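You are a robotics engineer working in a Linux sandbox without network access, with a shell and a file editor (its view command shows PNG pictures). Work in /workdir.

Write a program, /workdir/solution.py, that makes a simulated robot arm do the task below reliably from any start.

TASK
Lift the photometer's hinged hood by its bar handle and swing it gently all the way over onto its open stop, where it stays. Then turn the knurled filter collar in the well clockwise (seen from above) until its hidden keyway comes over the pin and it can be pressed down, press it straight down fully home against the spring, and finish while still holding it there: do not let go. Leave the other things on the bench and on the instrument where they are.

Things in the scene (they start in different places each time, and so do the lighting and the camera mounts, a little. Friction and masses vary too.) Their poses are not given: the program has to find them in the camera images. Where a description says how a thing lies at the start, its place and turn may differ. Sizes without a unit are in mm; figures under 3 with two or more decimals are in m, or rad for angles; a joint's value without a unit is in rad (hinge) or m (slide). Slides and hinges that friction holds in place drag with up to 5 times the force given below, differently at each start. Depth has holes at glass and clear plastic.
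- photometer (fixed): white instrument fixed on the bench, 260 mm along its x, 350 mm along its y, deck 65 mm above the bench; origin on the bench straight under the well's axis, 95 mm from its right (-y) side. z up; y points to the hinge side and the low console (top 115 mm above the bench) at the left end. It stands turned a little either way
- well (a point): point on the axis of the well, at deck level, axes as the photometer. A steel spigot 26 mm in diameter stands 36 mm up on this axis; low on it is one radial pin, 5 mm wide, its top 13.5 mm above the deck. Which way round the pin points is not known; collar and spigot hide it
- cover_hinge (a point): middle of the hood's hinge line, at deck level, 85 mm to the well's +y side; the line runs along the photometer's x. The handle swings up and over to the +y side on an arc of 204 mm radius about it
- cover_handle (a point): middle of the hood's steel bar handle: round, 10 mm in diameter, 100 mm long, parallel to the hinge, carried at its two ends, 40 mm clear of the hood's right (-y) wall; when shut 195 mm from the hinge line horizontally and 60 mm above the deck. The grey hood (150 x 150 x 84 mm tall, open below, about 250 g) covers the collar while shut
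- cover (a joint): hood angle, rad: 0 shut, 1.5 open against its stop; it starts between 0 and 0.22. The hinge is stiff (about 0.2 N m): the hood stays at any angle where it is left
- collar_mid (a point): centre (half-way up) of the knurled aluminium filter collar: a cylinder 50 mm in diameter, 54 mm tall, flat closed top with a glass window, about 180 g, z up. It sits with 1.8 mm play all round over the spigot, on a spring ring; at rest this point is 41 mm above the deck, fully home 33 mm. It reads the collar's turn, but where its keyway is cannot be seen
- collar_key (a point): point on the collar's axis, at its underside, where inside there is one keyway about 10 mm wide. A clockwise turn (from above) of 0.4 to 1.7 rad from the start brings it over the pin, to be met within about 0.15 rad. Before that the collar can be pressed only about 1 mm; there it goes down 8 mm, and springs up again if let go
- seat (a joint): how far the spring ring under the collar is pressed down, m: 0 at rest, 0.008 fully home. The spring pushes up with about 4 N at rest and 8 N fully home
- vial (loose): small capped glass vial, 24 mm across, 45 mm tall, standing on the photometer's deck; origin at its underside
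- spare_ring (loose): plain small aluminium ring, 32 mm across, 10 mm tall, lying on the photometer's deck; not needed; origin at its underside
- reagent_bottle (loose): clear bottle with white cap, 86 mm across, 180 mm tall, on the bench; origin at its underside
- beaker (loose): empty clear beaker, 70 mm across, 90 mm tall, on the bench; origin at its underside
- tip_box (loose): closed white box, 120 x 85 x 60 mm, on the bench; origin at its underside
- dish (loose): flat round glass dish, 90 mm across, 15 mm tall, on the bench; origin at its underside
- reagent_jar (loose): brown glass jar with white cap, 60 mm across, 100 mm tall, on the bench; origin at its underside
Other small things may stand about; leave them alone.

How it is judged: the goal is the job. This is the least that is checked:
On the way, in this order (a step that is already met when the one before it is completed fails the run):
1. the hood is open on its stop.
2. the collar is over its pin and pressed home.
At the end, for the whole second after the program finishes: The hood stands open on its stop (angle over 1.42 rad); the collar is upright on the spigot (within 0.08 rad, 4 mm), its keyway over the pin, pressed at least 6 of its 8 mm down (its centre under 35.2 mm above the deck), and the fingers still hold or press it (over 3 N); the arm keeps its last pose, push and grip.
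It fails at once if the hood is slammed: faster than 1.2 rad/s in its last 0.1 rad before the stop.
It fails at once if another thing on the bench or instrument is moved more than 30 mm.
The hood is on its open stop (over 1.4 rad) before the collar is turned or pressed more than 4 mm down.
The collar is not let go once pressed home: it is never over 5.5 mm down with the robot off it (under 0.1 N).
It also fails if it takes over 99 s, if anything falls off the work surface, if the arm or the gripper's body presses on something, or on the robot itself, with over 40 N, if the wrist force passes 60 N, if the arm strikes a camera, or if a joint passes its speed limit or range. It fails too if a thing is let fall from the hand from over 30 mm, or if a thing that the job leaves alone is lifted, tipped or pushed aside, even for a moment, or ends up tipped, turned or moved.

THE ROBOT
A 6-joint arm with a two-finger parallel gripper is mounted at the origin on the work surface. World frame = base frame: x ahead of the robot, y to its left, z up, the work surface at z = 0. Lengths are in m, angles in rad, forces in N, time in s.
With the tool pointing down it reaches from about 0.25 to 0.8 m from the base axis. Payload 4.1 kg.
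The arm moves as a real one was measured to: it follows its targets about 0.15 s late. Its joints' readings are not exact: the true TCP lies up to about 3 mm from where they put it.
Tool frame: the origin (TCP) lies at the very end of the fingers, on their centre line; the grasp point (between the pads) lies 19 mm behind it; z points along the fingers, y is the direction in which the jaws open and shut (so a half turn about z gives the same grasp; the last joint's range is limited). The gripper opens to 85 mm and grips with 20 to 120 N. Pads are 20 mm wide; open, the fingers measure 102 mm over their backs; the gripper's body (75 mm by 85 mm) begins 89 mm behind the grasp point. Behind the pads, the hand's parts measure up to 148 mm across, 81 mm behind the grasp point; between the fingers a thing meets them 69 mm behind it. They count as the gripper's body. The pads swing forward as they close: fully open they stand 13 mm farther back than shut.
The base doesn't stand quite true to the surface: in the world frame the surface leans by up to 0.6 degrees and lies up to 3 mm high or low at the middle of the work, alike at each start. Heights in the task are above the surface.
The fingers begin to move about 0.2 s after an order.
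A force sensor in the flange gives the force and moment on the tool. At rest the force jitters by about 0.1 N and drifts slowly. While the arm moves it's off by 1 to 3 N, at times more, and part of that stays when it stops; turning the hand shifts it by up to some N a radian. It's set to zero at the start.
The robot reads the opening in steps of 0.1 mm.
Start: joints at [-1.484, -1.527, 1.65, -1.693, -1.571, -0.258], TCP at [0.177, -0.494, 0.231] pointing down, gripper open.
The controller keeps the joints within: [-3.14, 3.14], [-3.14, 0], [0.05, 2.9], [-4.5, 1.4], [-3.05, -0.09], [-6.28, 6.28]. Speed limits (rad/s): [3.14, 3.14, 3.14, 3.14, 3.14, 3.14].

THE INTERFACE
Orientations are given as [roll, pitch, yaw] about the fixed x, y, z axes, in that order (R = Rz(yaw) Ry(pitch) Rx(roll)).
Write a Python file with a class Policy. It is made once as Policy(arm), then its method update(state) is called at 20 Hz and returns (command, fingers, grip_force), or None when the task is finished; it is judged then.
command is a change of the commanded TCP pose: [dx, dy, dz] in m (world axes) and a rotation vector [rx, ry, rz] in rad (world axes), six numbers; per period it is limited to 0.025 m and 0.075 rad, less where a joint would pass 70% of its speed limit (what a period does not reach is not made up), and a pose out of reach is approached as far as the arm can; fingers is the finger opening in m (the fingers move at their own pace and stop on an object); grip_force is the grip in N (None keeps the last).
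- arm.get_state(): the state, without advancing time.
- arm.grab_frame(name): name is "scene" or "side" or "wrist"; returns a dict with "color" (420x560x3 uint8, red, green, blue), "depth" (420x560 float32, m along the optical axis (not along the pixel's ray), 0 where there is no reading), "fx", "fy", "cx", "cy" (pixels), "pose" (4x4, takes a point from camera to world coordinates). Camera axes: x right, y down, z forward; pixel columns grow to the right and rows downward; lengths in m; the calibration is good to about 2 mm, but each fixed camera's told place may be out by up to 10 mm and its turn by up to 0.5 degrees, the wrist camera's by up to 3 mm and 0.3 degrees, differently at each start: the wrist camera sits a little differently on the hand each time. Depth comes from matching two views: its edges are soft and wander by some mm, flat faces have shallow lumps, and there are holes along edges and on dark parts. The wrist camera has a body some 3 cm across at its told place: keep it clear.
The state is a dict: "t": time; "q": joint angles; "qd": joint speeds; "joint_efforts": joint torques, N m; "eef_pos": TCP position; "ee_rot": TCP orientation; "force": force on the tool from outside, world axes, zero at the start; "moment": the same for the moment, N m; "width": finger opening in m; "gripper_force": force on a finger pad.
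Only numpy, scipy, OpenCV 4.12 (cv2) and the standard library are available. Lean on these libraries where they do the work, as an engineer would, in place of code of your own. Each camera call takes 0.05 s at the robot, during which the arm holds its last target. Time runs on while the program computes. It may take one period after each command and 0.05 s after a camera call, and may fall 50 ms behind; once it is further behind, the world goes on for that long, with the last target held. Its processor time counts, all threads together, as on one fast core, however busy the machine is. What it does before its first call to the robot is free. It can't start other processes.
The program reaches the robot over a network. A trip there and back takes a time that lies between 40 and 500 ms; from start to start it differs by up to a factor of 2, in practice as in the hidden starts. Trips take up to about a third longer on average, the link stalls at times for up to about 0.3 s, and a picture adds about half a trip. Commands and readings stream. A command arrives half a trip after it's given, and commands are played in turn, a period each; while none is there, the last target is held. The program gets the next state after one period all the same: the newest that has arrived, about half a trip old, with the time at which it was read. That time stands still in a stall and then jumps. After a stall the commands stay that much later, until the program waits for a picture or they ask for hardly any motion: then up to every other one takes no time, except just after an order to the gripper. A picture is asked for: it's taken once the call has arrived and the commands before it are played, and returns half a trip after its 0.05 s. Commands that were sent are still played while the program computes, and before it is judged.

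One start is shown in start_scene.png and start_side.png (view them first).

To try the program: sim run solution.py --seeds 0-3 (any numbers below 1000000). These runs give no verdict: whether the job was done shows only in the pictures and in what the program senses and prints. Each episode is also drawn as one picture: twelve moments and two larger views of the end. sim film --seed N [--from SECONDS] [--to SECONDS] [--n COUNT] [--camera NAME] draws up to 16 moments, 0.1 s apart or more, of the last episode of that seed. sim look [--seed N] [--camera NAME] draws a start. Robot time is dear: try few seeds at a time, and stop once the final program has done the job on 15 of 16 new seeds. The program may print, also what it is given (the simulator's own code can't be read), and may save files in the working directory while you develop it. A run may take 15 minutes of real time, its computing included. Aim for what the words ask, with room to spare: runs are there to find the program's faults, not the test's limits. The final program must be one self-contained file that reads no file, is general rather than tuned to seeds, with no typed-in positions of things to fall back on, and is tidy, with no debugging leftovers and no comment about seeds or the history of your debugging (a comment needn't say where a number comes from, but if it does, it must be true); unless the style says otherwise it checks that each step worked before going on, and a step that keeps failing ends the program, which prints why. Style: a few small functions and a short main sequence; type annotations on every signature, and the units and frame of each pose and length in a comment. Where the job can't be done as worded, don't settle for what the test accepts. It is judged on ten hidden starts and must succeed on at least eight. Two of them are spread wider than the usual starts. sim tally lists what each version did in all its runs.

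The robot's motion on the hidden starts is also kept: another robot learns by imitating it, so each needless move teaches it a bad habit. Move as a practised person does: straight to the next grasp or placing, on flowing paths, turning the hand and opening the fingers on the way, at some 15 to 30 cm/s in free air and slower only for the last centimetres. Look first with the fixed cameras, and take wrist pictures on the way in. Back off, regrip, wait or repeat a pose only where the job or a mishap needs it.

```bash
cd /workdir; ls -la; sim --help; nproc; python3 -c "import numpy, scipy, cv2; print(numpy.__version__, scipy.__version__, cv2.__version__)"; python3 -c "import matplotlib"
```

View /workdir/start_scene.png

View /workdir/start_side.png

```text
total 660
drwxr-xr-x  3 agent agent   4096 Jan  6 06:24 .
drwxr-xr-x 23 root  root    4096 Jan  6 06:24 ..
drwxr-xr-x  2 agent agent   4096 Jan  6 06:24 pics
-rw-r--r--  1 agent agent 340230 Jan  1  1970 start_scene.png
-rw-r--r--  1 agent agent 319052 Jan  1  1970 start_side.png
usage: sim [-h] {run,look,film,tally} ...

positional arguments:
  {run,look,film,tally}

options:
  -h, --help            show this help message and exit
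4
2.3.5 1.16.1 4.12.0
Traceback (most recent call last):
  File "<string>", line 1, in <module>
    import matplotlib
ModuleNotFoundError: No module named 'matplotlib'
```

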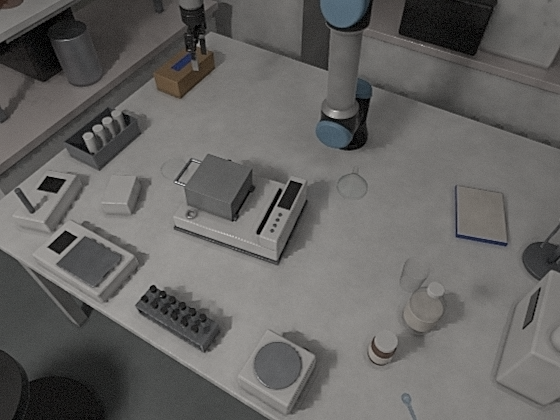

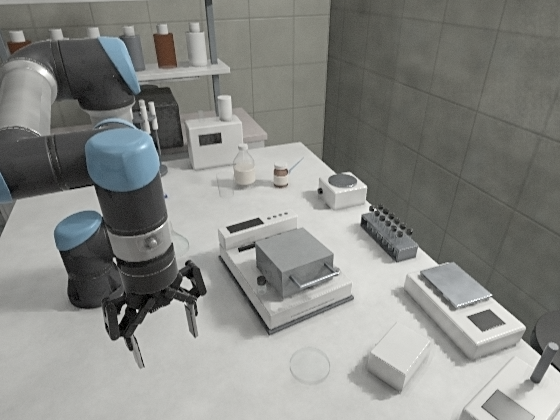

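```bash
cd /workdir; ls pics; for c in run look film tally; do sim $c --help; done; sim tally
```

```text
usage: sim run [-h] [--seeds SEEDS] [--film] program

positional arguments:
  program

options:
  -h, --help     show this help message and exit
  --seeds SEEDS
  --film
usage: sim look [-h] [--seed SEED] [--camera CAMERA]

options:
  -h, --help       show this help message and exit
  --seed SEED
  --camera CAMERA
usage: sim film [-h] [--seed SEED] [--from START] [--to STOP] [--n N]
                [--camera CAMERA]

options:
  -h, --help       show this help message and exit
  --seed SEED
  --from START
  --to STOP
  --n N
  --camera CAMERA
usage: sim tally [-h] [program]

positional arguments:
  program

options:
  -h, --help  show this help message and exit
no runs yet
```

```bash
cd /workdir; mkdir -p data; cat > probe.py <<'E'
import numpy as np, pickle, glob
class Policy:
    def __init__(s, arm):
        s.arm=arm
    def update(s, st):
        d={'state':st}
        for n in ('scene','side','wrist'):
            d[n]=s.arm.grab_frame(n); print(n, s.arm.get_state()['t'])
        k=len(glob.glob('data/start_*.pkl'))
        pickle.dump(d,open(f'data/start_{k}.pkl','wb'))
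        if k==0: print(st)
        return None
E
sim run probe.py --seeds 0-5; ls data pics
```

```text
seed 0: ran (2.42 s)
  peaks (forces smoothed over 0.04 s; joint_speed as a share of its limit): {'wrist_N': 0.02, 'joint_speed': 0.0}
  printed:
    scene 0.2667
    side 0.6333
    wrist 1.0167
seed 1: ran (3.1 s)
  peaks (forces smoothed over 0.04 s; joint_speed as a share of its limit): {'wrist_N': 0.02, 'joint_speed': 0.0}
  printed:
    scene 0.4167
    side 1.0167
    wrist 1.6167
seed 2: ran (3.18 s)
  peaks (forces smoothed over 0.04 s; joint_speed as a share of its limit): {'wrist_N': 0.02, 'joint_speed': 0.0}
  printed:
    scene 0.4333
    side 1.0583
    wrist 1.6833
seed 3: ran (2.38 s)
  peaks (forces smoothed over 0.04 s; joint_speed as a share of its limit): {'wrist_N': 0.02, 'joint_speed': 0.0}
  printed:
    scene 0.2583
    side 0.6167
    wrist 0.975
    {'t': 0.0, 'q': array([-1.484088, -1.527096,  1.649592, -1.6932  , -1.570776, -0.258096]), 'qd': array([-0.00055183,  0.0005219 ,  0.00102662, -0.0005872 ,  0.00025587,
           -0.00079355]), 'joint_efforts': array([ 1.42725179e-01, -2.50801331e+01, -2.29504158e+01, -2.50908969e+00,
            3.02327300e-02, -6.16095721e-03]), 'eef_pos': array([ 0.17746093, -0.49408902,  0.23116058]), 'ee_rot': array([-3.14154943e+00,  8.40805070e-05, -1.22599200e+00]), 'force': array([0., 0., 0.]), 'moment': array([-0.00548163,  0.00085857,  0.00417879]), 'gripper_force': 0.0, 'width': 0.085412}
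seed 4: ran (2.39 s)
  peaks (forces smoothed over 0.04 s; joint_speed as a share of its limit): {'wrist_N': 0.02, 'joint_speed': 0.0}
  printed:
    scene 0.2667
    side 0.6333
    wrist 0.9917
seed 5: ran (3.13 s)
  peaks (forces smoothed over 0.04 s; joint_speed as a share of its limit): {'wrist_N': 0.02, 'joint_speed': 0.0}
  printed:
    scene 0.4167
    side 1.0333
    wrist 1.65
6 run
data:
start_0.pkl
start_1.pkl
start_2.pkl
start_3.pkl
start_4.pkl
start_5.pkl

pics:
```

```bash
cd /workdir; cat > v.py <<'E'
import pickle,numpy as np,cv2
np.set_printoptions(precision=3,suppress=True)
rows=[]
for k in range(6):
    d=pickle.load(open(f'data/start_{k}.pkl','rb'))
    if k<2:
      for n in ('scene','side','wrist'):
        f=d[n];print(n,f['fx'],f['fy'],f['cx'],f['cy']);print(f['pose'])
    rows.append(np.hstack([d[n]['color'][...,::-1] for n in ('scene','side','wrist')]))
cv2.imwrite('a.png',np.vstack(rows[:3]));cv2.imwrite('b.png',np.vstack(rows[3:]))
def cloud(f):
    z=f['depth'];v,u=np.indices(z.shape)
    p=np.stack([(u-f['cx'])/f['fx']*z,(v-f['cy'])/f['fy']*z,z],-1)
    return p@f['pose'][:3,:3].T+f['pose'][:3,3],z>0
rows=[]
for k in range(3):
    d=pickle.load(open(f'data/start_{k}.pkl','rb'));r=[]
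    for n in ('scene','side','wrist'):
        P,m=cloud(d[n]);im=cv2.applyColorMap(np.clip((P[...,2]+.02)/.22*255,0,255).astype('u1'),cv2.COLORMAP_TURBO);im[~m]=0;r.append(im)
    rows.append(np.hstack(r))
cv2.imwrite('c.png',np.vstack(rows))
E
python3 v.py
```

View /workdir/a.png

View /workdir/b.png

View /workdir/c.png

```text
scene 443.7599863745726 443.7599863745726 278.0345889636865 214.19907245819113
[[-0.553  0.663 -0.505  1.178]
 [ 0.833  0.437 -0.338  0.422]
 [-0.004 -0.608 -0.794  1.139]
 [ 0.     0.     0.     1.   ]]
side 386.265280145704 386.265280145704 277.54257018904303 214.09696470678145
[[ 0.953 -0.159  0.258  0.217]
 [-0.303 -0.531  0.792 -0.912]
 [ 0.011 -0.832 -0.554  0.767]
 [ 0.     0.     0.     1.   ]]
wrist 401.0812828132623 401.0812828132623 281.74441955386715 208.13826967784212
[[-0.941 -0.327 -0.085  0.219]
 [-0.338  0.911  0.235 -0.559]
 [ 0.     0.25  -0.968  0.42 ]
 [ 0.     0.     0.     1.   ]]
scene 443.7599863745726 443.7599863745726 278.0345889636865 214.19907245819113
[[-0.512  0.684 -0.52   1.189]
 [ 0.859  0.415 -0.3    0.392]
 [ 0.011 -0.6   -0.8    1.147]
 [ 0.     0.     0.     1.   ]]
side 386.265280145704 386.265280145704 277.54257018904303 214.09696470678145
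[[ 0.938 -0.206  0.278  0.2  ]
 [-0.346 -0.513  0.786 -0.927]
 [-0.019 -0.833 -0.552  0.772]
 [ 0.     0.     0.     1.   ]]
wrist 401.0812828132623 401.0812828132623 281.74441955386715 208.13826967784212
[[-0.941 -0.327 -0.085  0.219]
 [-0.338  0.911  0.235 -0.559]
 [ 0.     0.25  -0.968  0.42 ]
 [ 0.     0.     0.     1.   ]]
```

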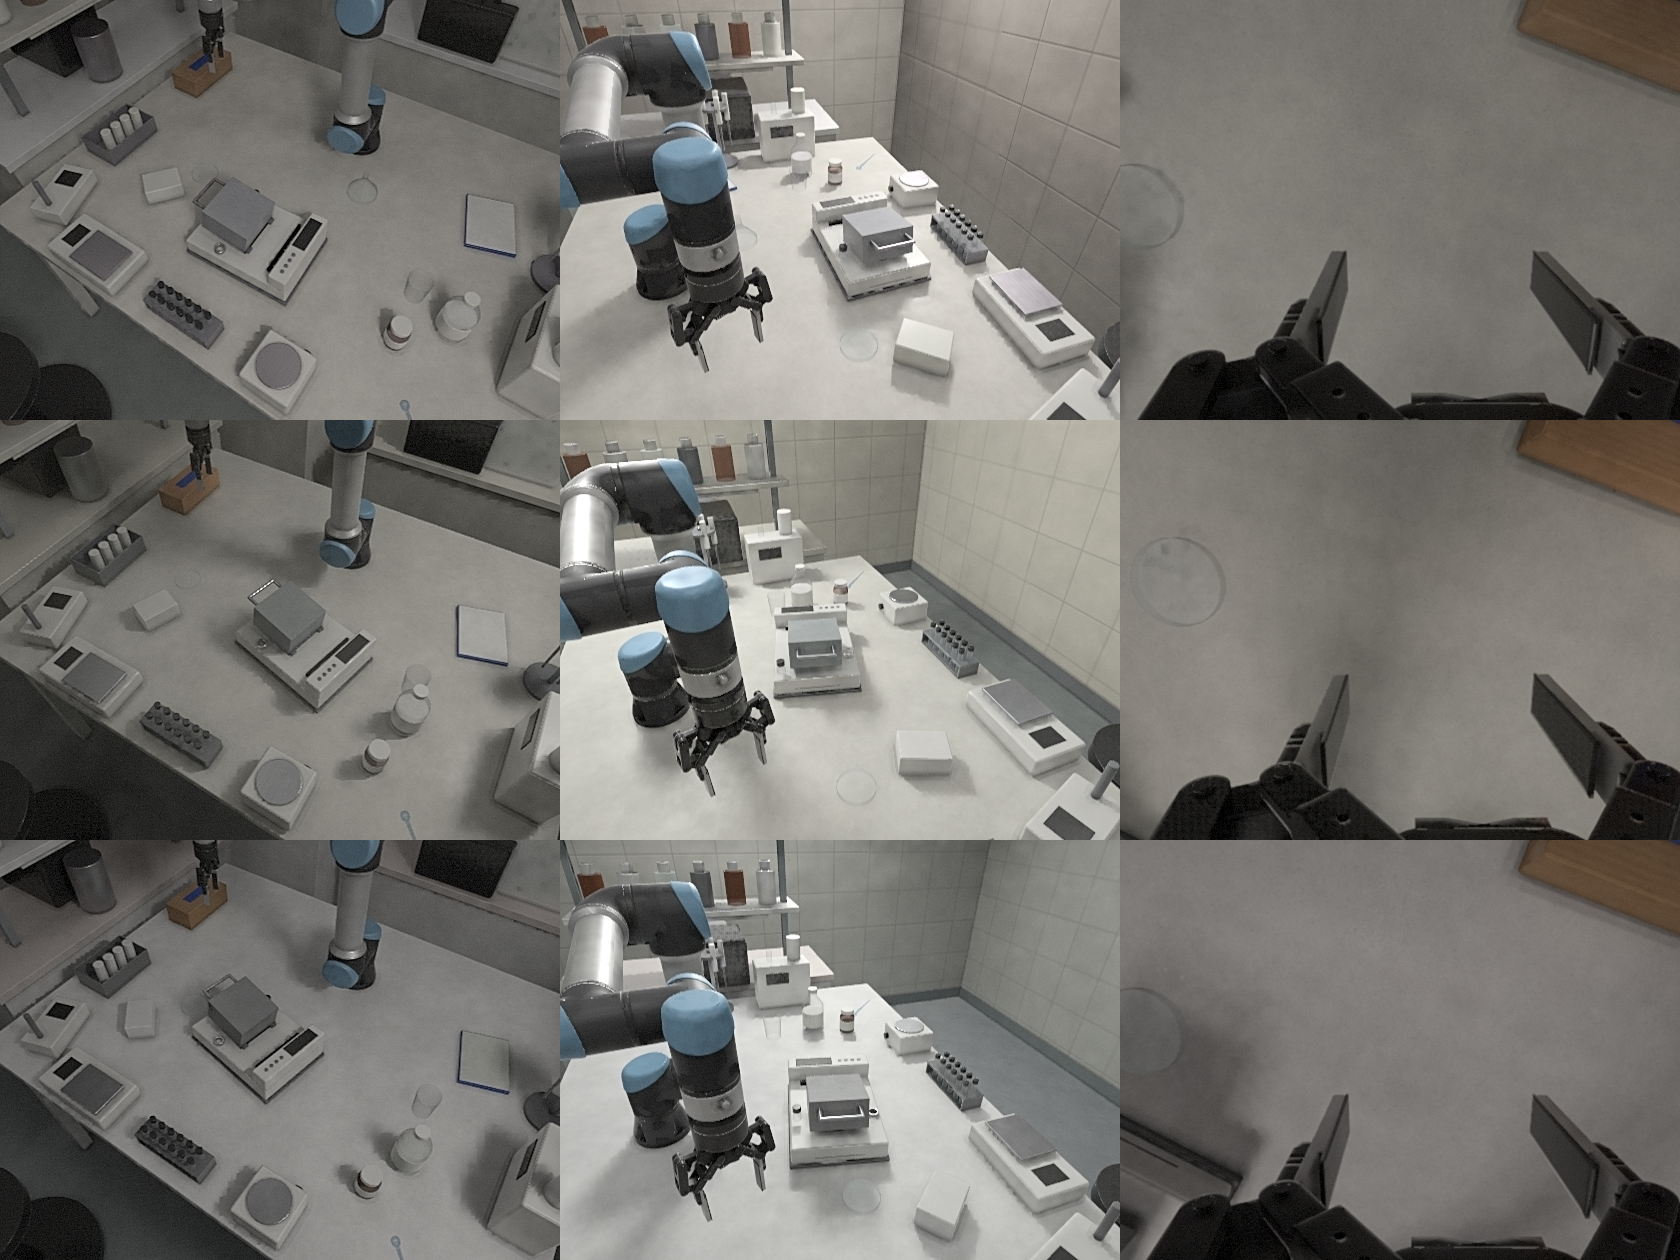

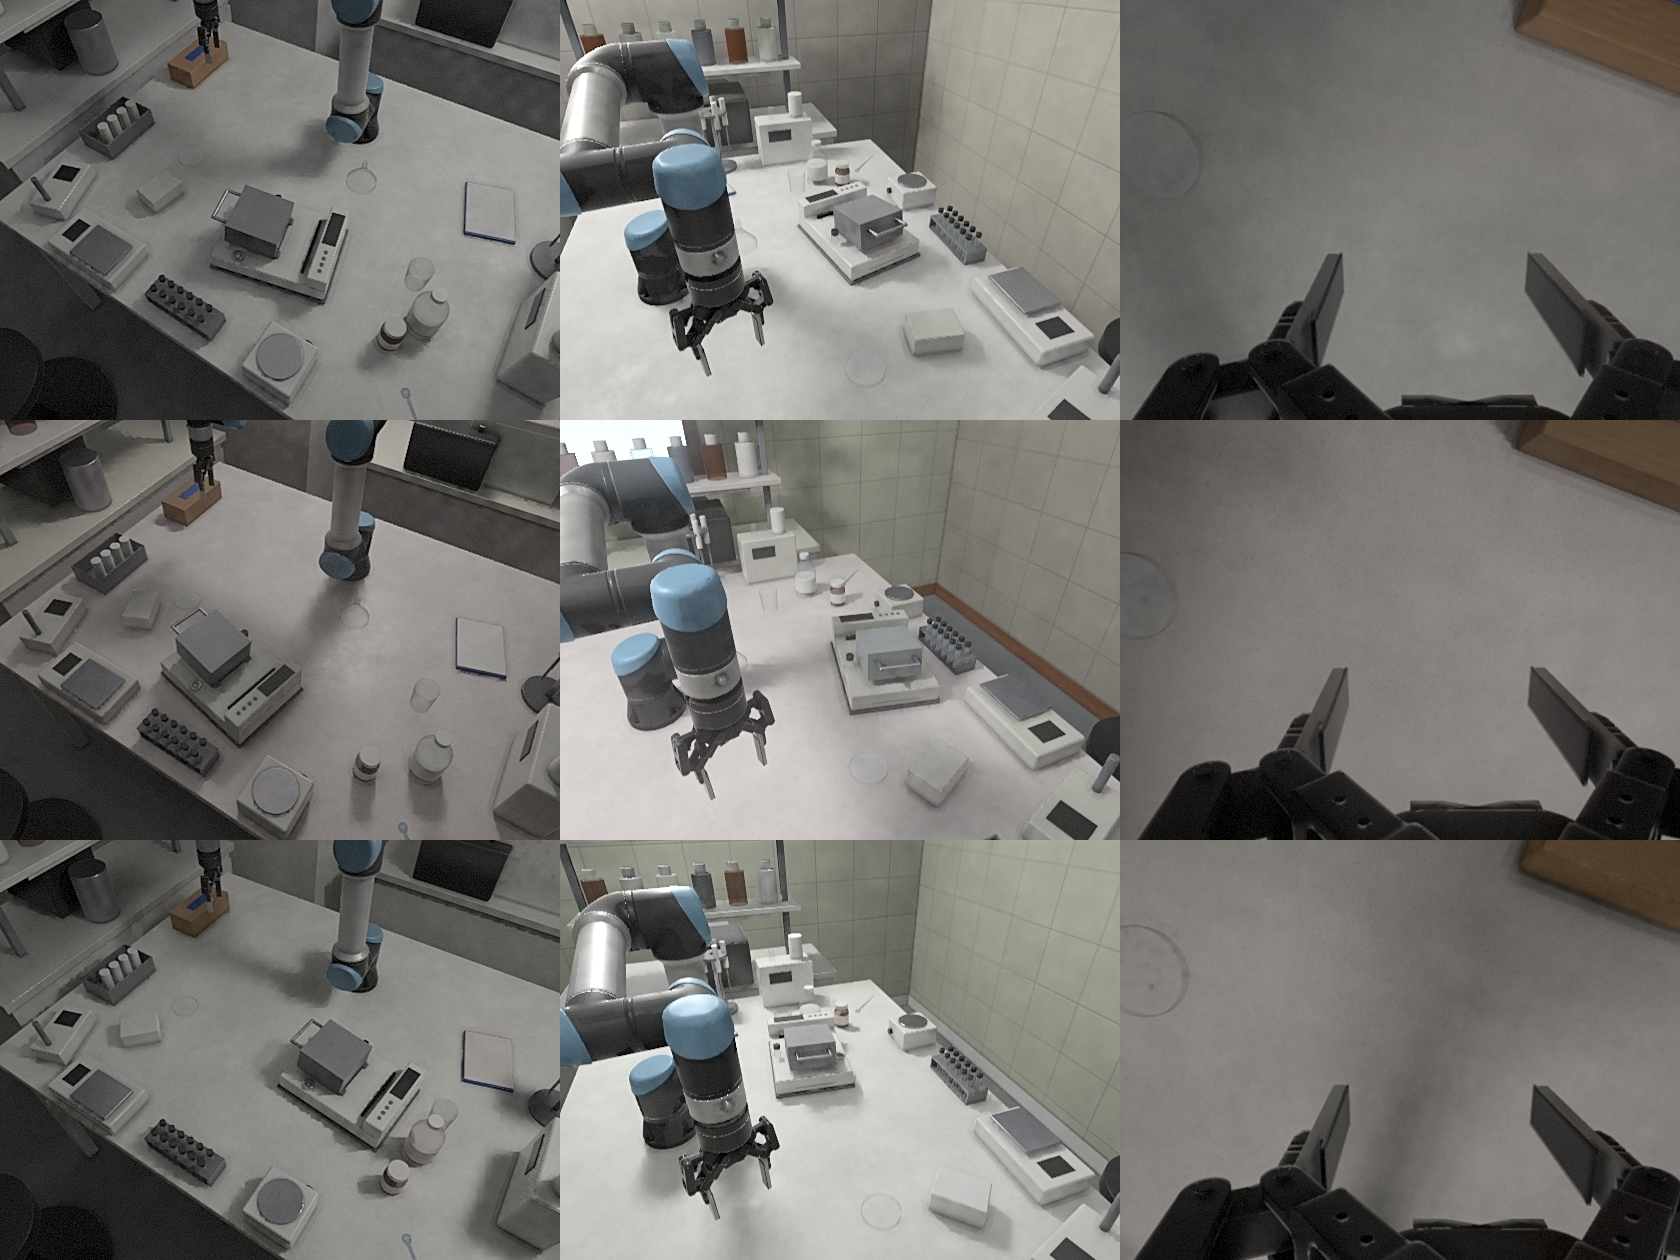

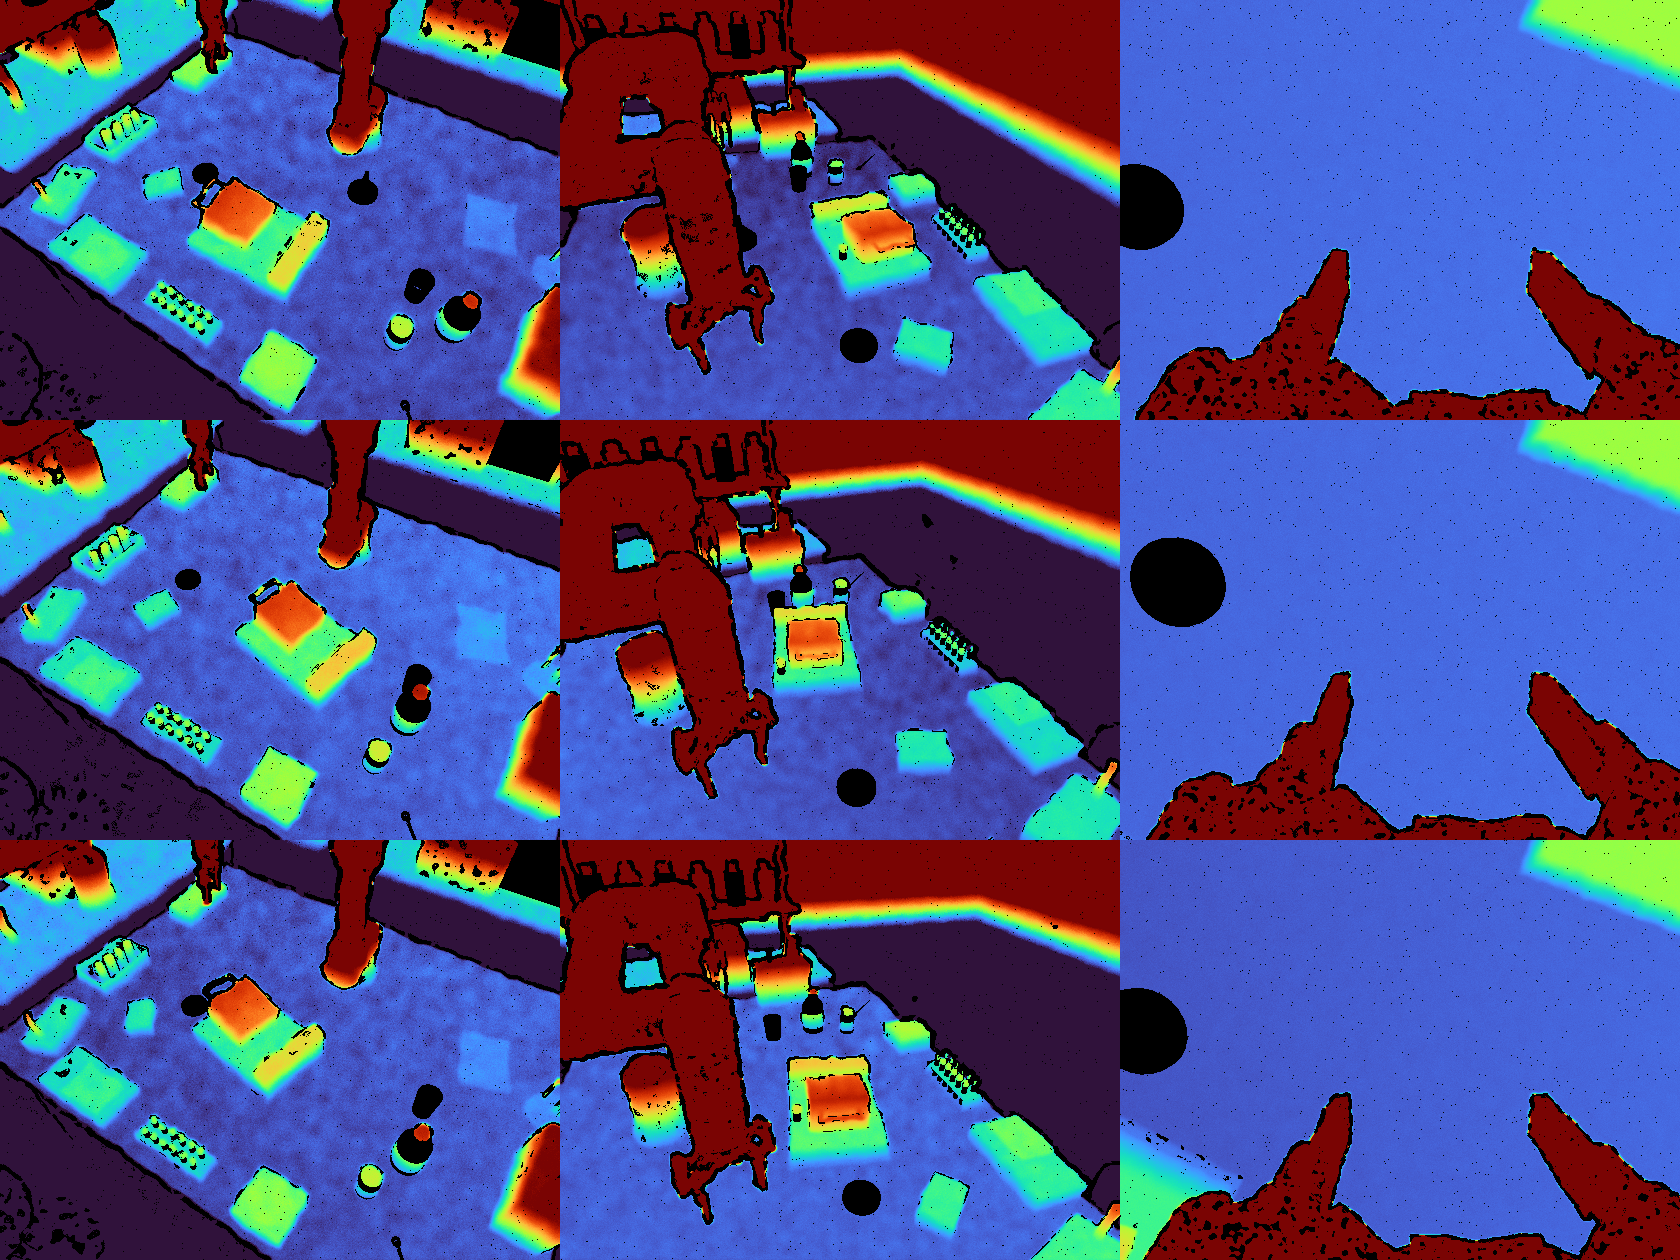

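```bash
cd /workdir; cat > g.py <<'E'
import pickle,numpy as np,cv2,time
from scipy.optimize import least_squares
np.set_printoptions(precision=4,suppress=True,linewidth=160)
def cloud(f,step=1):
    z=f['depth'][::step,::step];v,u=np.indices(z.shape)*step
    p=np.stack([(u-f['cx'])/f['fx']*z,(v-f['cy'])/f['fy']*z,z],-1)
    return (p@f['pose'][:3,:3].T+f['pose'][:3,3])[z>0], f['color'][::step,::step][z>0]
def plane(P):
    Q=P[(abs(P[:,2])<.03)&(P[:,0]>.15)&(P[:,0]<.8)&(abs(P[:,1])<.5)]
    for tol in (.01,.005,.004):
        A=np.c_[Q[:,:2]-[.5,0],np.ones(len(Q))];c=np.linalg.lstsq(A,Q[:,2],rcond=None)[0];Q=Q[abs(A@c-Q[:,2])<tol]
    return c
if __name__=='__main__':
  rows=[]
  for k in range(6):
    d=pickle.load(open(f'data/start_{k}.pkl','rb'));r=[];r2=[]
    for n in ('scene','side'):
        P,C=cloud(d[n]);c=plane(P);print(k,n,c)
        P[:,2]-=np.c_[P[:,:2]-[.5,0],np.ones(len(P))]@c
        m=(P[:,2]<.22)&(P[:,0]>.2)&(P[:,0]<.9)&(abs(P[:,1])<.45);P=P[m];P=P[np.argsort(P[:,2])]
        im=np.zeros((300,234),'u1');im[((.45-P[:,1])/.003).astype(int),((P[:,0]-.2)/.003).astype(int)]=np.clip((P[:,2]+.02)/.22*255,1,255)
        r.append(cv2.applyColorMap(im,cv2.COLORMAP_TURBO))
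    rows.append(np.vstack(r))
    P,C=cloud(d['wrist']);Q=P[abs(P[:,2])<.012];A=np.c_[Q[:,:2]-Q[:,:2].mean(0),np.ones(len(Q))];print('  wrist',Q[:,:2].mean(0),np.linalg.lstsq(A,Q[:,2],rcond=None)[0])
  cv2.imwrite('a.png',np.hstack(rows))
E
python3 g.py; python3 - <<'E'
import pickle,cv2,numpy as np
r=[]
for k in (0,2,3):
    d=pickle.load(open(f'/workdir/data/start_{k}.pkl','rb'))
    r.append(np.vstack([cv2.resize(d['side']['color'][170:340,210:400,::-1],None,fx=3,fy=3,interpolation=cv2.INTER_CUBIC),cv2.resize(d['scene']['color'][140:310,170:360,::-1],None,fx=3,fy=3,interpolation=cv2.INTER_CUBIC)]))
cv2.imwrite('/workdir/b.png',np.hstack(r))
E
```

View /workdir/a.png

View /workdir/b.png

```text
0 scene [-0.0023 -0.0046  0.0006]
0 side [-0.0016 -0.0096 -0.0045]
  wrist [ 0.2011 -0.4703] [-0.007  -0.0012  0.0083]
1 scene [-0.0059  0.0047  0.0035]
1 side [-0.011   0.0017 -0.0014]
  wrist [ 0.1975 -0.4655] [-0.0053 -0.0008  0.0074]
2 scene [-0.0067  0.003  -0.0008]
2 side [0.0016 0.     0.0053]
  wrist [ 0.19   -0.4778] [-0.0107 -0.0033  0.0038]
3 scene [-0.0023  0.0014 -0.0061]
3 side [-0.0076 -0.0033 -0.0038]
  wrist [ 0.1967 -0.4677] [-0.0082 -0.0016  0.0054]
4 scene [-0.0104 -0.0035  0.0077]
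4 side [-0.0079  0.001  -0.0059]
  wrist [ 0.2036 -0.4736] [-0.0083 -0.0013  0.006 ]
5 scene [-0.0069 -0.0061  0.0089]
5 side [-0.0026  0.0009  0.0062]
  wrist [ 0.2017 -0.4743] [-0.0092 -0.0035  0.0053]
```

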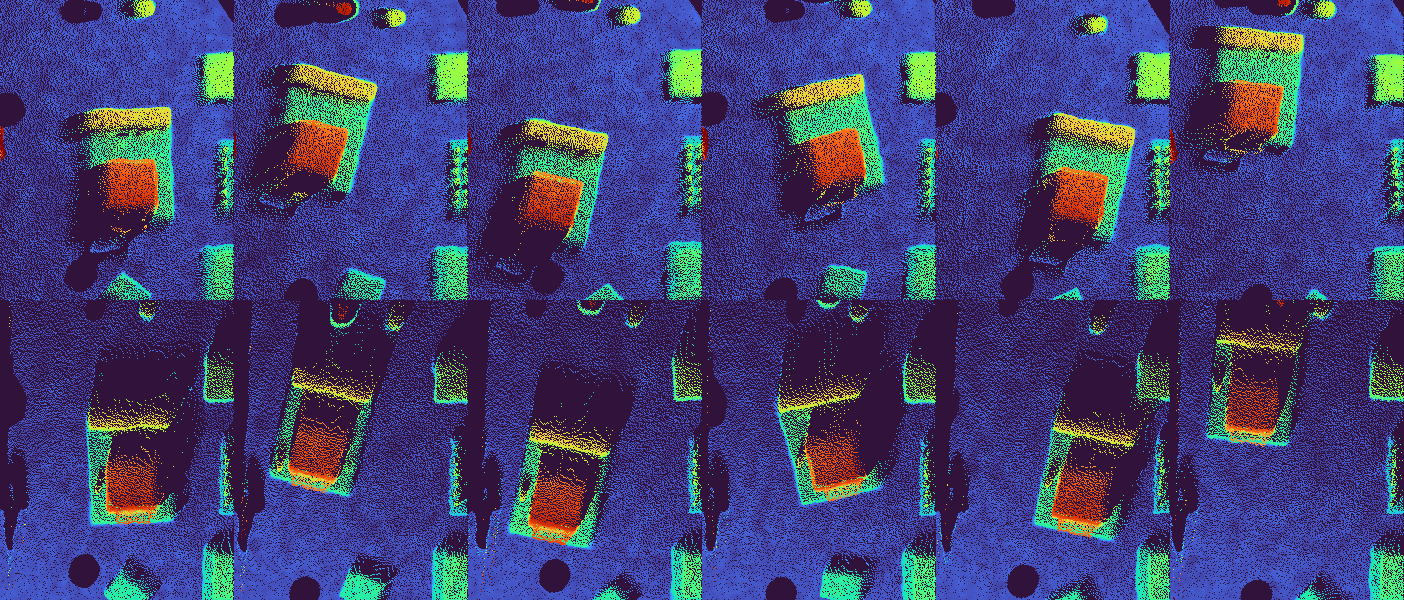

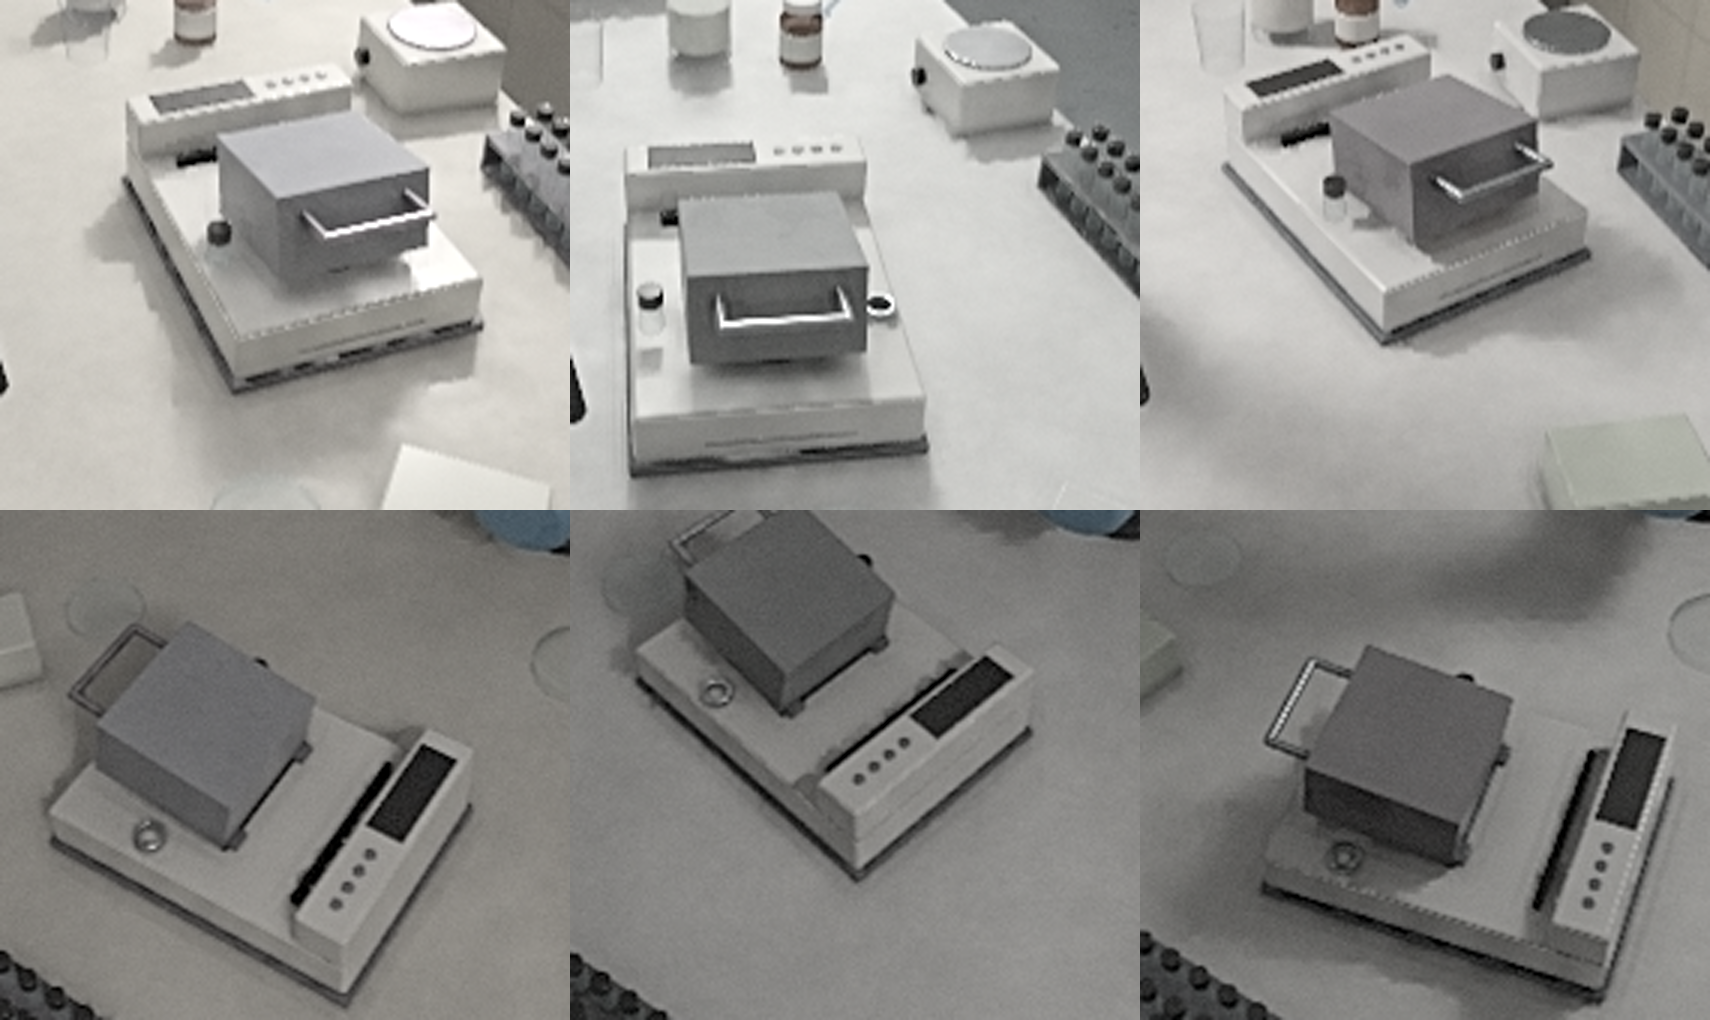

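```bash
cd /workdir; cat > per.py <<'E'
import numpy as np, cv2
from scipy.optimize import least_squares
from scipy.spatial.transform import Rotation
DECK=0.065
BODY=np.array([[-.13,-.095,0],[.13,.255,DECK]])
CONSOLE=np.array([[-.13,.195,0],[.13,.255,.115]])
HOOD=np.array([[-.075,-.15,0],[.075,0,.084]])
HINGE=np.array([0,.085,DECK])
def cloud(f,step=1):
    z=f['depth'][::step,::step];v,u=np.indices(z.shape)*step
    p=np.stack([(u-f['cx'])/f['fx']*z,(v-f['cy'])/f['fy']*z,z],-1)
    return p[z>0]@f['pose'][:3,:3].T+f['pose'][:3,3]
def box(p,b):
    d=np.abs(p-b.mean(0))-(b[1]-b[0])/2
    return np.linalg.norm(np.maximum(d,0),axis=1)+np.minimum(d.max(1),0)
def local(P,v): return (P-v[:3])@Rotation.from_euler('xyz',v[3:6]).as_matrix()
def hoodl(p,a): return (p-HINGE)@Rotation.from_euler('x',-a).as_matrix()
def dist(P,v):
    p=local(P,v)
    return np.minimum.reduce([box(p,BODY),box(p,CONSOLE),box(hoodl(p,v[6]),HOOD)])
def coarse(P):
    C=.01;lo=np.array([0,-.7]);N=(110,140)
    P=P[(P[:,2]>-.03)&(P[:,2]<.2)]
    ij=((P[:,:2]-lo)/C).astype(int);m=((ij>=0)&(ij<N)).all(1)
    H=np.full(N,-1.,'f4');np.maximum.at(H,tuple(ij[m].T),P[m,2])
    lev=[(-.03,.03),(.045,.09),(.095,.135),(.135,.2)]
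    L=np.dstack([(H>a)&(H<=b) for a,b in lev]).astype('f4')
    g=(np.indices((65,65)).reshape(2,-1).T-32)*C
    best=[]
    for yaw in np.arange(-.9,.91,.1):
        x,y=(g@Rotation.from_euler('z',yaw).as_matrix()[:2,:2]).T;y=y+.08
        body=(abs(x)<.13)&(y>-.095)&(y<.255);hood=(abs(x)<.075)&(y>-.065)&(y<.085);con=body&(y>.195)
        rim=~body&(abs(x)<.16)&(y>-.125)&(y<.285)
        T=np.stack([rim*1.-body,body&~hood&~con,con,hood],1).reshape(65,65,4).astype('f4')
        s=cv2.matchTemplate(L,T,cv2.TM_CCORR);i=np.unravel_index(s.argmax(),s.shape)
        c=lo+(np.array(i)+32.5)*C-.08*np.array([-np.sin(yaw),np.cos(yaw)])
        best.append((s.max(),c[0],c[1],yaw))
    return max(best)
def fit(P,v,gates=(.025,.008),n=1500):
    for g in gates:
        Q=P[(abs(dist(P,v))<g)&(local(P,v)[:,2]>.02)];Q=Q[::max(1,len(Q)//n)]
        r=least_squares(lambda w:np.r_[dist(Q,w),w[3:5]*.5],v,loss='soft_l1',f_scale=g/6,x_scale=[1,1,1,7,7,7,7],max_nfev=10,ftol=1e-3);v=r.x
    return v,len(Q),np.median(abs(r.fun))
if __name__=='__main__':
  import pickle,time
  np.set_printoptions(precision=4,suppress=True,linewidth=160)
  im=np.zeros((900,1700,3),'u1')
  for k in range(6):
    d=pickle.load(open(f'data/start_{k}.pkl','rb'))
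    t=time.time();Ps=[cloud(d[n],2) for n in('scene','side')]
    s,x,y,yaw=coarse(np.vstack(Ps));print(k,s,x,y,yaw,time.time()-t,np.array(coarse(Ps[0])),np.array(coarse(Ps[1])))
    for j,P in enumerate(Ps+[np.vstack(Ps)]):
        t=time.time();P=P[np.hypot(P[:,0]-x,P[:,1]-y)<.33];v,n,e=fit(P,np.array([x,y,0,0,0,yaw,.11]));print('   ',v,n,e,time.time()-t)
        if j<2:
          p=local(cloud(d[('scene','side')[j]]),v);col=[(0,255,0),(0,128,255)][j]
          q=p[(abs(p[:,0])<.12)&(abs(p[:,1]-.08)<.22)&(p[:,2]<.22)&(p[:,2]>-.01)]
          im[(480-q[:,2]*2000).astype(int),((q[:,1]+.15)*2000).astype(int)]=col
          q=p[(abs(p[:,0])<.17)&(abs(p[:,1]-.08)<.17)&(p[:,2]<.22)&(p[:,2]>-.01)]
          im[(480-q[:,2]*2000).astype(int),(1300+(q[:,0])*2000).astype(int)]=col
  for y in np.arange(-.1,.3,.05): cv2.line(im,(int((y+.15)*2000),480),(int((y+.15)*2000),520),(255,255,255))
  cv2.imwrite('a.png',im[:540])
E
OMP_NUM_THREADS=1 python3 per.py
```

View /workdir/a.png

```text
0 1026.0 0.6029866733317462 -0.124600333222242 0.09999999999999976 0.05596041679382324 [853.      0.595  -0.125  -0.   ] [653.       0.603   -0.1346   0.1   ]
    [ 0.5896 -0.1315  0.0014 -0.0079  0.0182  0.0438  0.1733] 2234 0.002185738400056786 0.03960132598876953
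    [ 0.5984 -0.1259 -0.0039 -0.0096 -0.0048  0.0348  0.1668] 1782 0.0021752578746646323 0.03005218505859375
    [ 0.5945 -0.1259 -0.0023  0.0064 -0.0015  0.0573  0.1823] 1938 0.0024733727736510683 0.032639503479003906
1 1016.0 0.4491064535363951 -0.02340532622729928 -0.20000000000000018 0.05237722396850586 [861.       0.4491  -0.0134  -0.2   ] [690.       0.4491  -0.0234  -0.2   ]
    [ 0.4405 -0.0165  0.0056 -0.0014  0.0132 -0.2439  0.1274] 2184 0.0022579759146173772 0.03400087356567383
    [ 0.4456 -0.0166 -0.0006 -0.0008  0.0093 -0.2358  0.1039] 1374 0.002079664992301604 0.024968624114990234
    [ 0.4421 -0.0147  0.0022  0.0164  0.0032 -0.2388  0.1254] 1733 0.0026777852380210077 0.029969215393066406
2 1038.0 0.4591064535363951 -0.18340532622729933 -0.20000000000000018 0.05066633224487305 [838.       0.4491  -0.1734  -0.2   ] [771.       0.4691  -0.1834  -0.2   ]
    [ 0.4429 -0.1783 -0.0032  0.0112  0.0023 -0.193   0.2261] 2006 0.0022009414045797496 0.03220534324645996
    [ 0.4659 -0.1798  0.0056  0.0065  0.0053 -0.2023  0.1916] 1916 0.001973323073640336 0.03356647491455078
    [ 0.4444 -0.1792  0.0034 -0.0157  0.012  -0.1955  0.1876] 1853 0.002997195460317653 0.035274505615234375
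3 1056.0 0.6008935464636048 -0.04340532622729931 0.19999999999999962 0.051094770431518555 [910.       0.6109  -0.0434   0.2   ] [645.       0.6009  -0.0534   0.2   ]
    [ 0.6072 -0.0451 -0.0059  0.0032  0.0075  0.2356  0.1355] 2354 0.0022371478957593643 0.03194379806518555
    [ 0.6043 -0.0463 -0.0031  0.0062 -0.0149  0.2171  0.1094] 1637 0.002196475972514017 0.024955272674560547
    [ 0.6059 -0.0467 -0.0047 -0.0012  0.0047  0.2269  0.1201] 1975 0.0022873850183716127 0.0312962532043457
4 1041.0 0.6291064535363952 -0.1634053262272993 -0.20000000000000018 0.051229238510131836 [868.       0.6291  -0.1534  -0.2   ] [678.       0.6391  -0.1634  -0.2   ]
    [ 0.6204 -0.1628  0.0082 -0.0055  0.0123 -0.192   0.1579] 2387 0.002017647615001894 0.03824043273925781
    [ 0.6334 -0.1536 -0.007   0.0073  0.0081 -0.2134  0.1459] 1672 0.0019444910526835585 0.029717683792114258
    [ 0.6261 -0.1527 -0.0011  0.0479 -0.0228 -0.1853  0.2213] 1645 0.003371189922686299 0.035521745681762695
5 1031.0 0.4470133266682538 0.105399666777758 -0.1000000000000002 0.0506589412689209 [885.       0.457    0.1054  -0.1   ] [619.       0.447    0.1154  -0.1   ]
    [ 0.4465  0.1061  0.0078  0.0019  0.0048 -0.0952  0.1022] 2289 0.002185818475832463 0.03982186317443848
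    [ 0.4482  0.1204  0.0073  0.0171 -0.0051 -0.1047  0.0975] 1124 0.002113124855500144 0.02456188201904297
    [ 0.4478  0.117   0.007   0.0075  0.0009 -0.0969  0.0984] 1633 0.002265697488422397 0.03269386291503906
```

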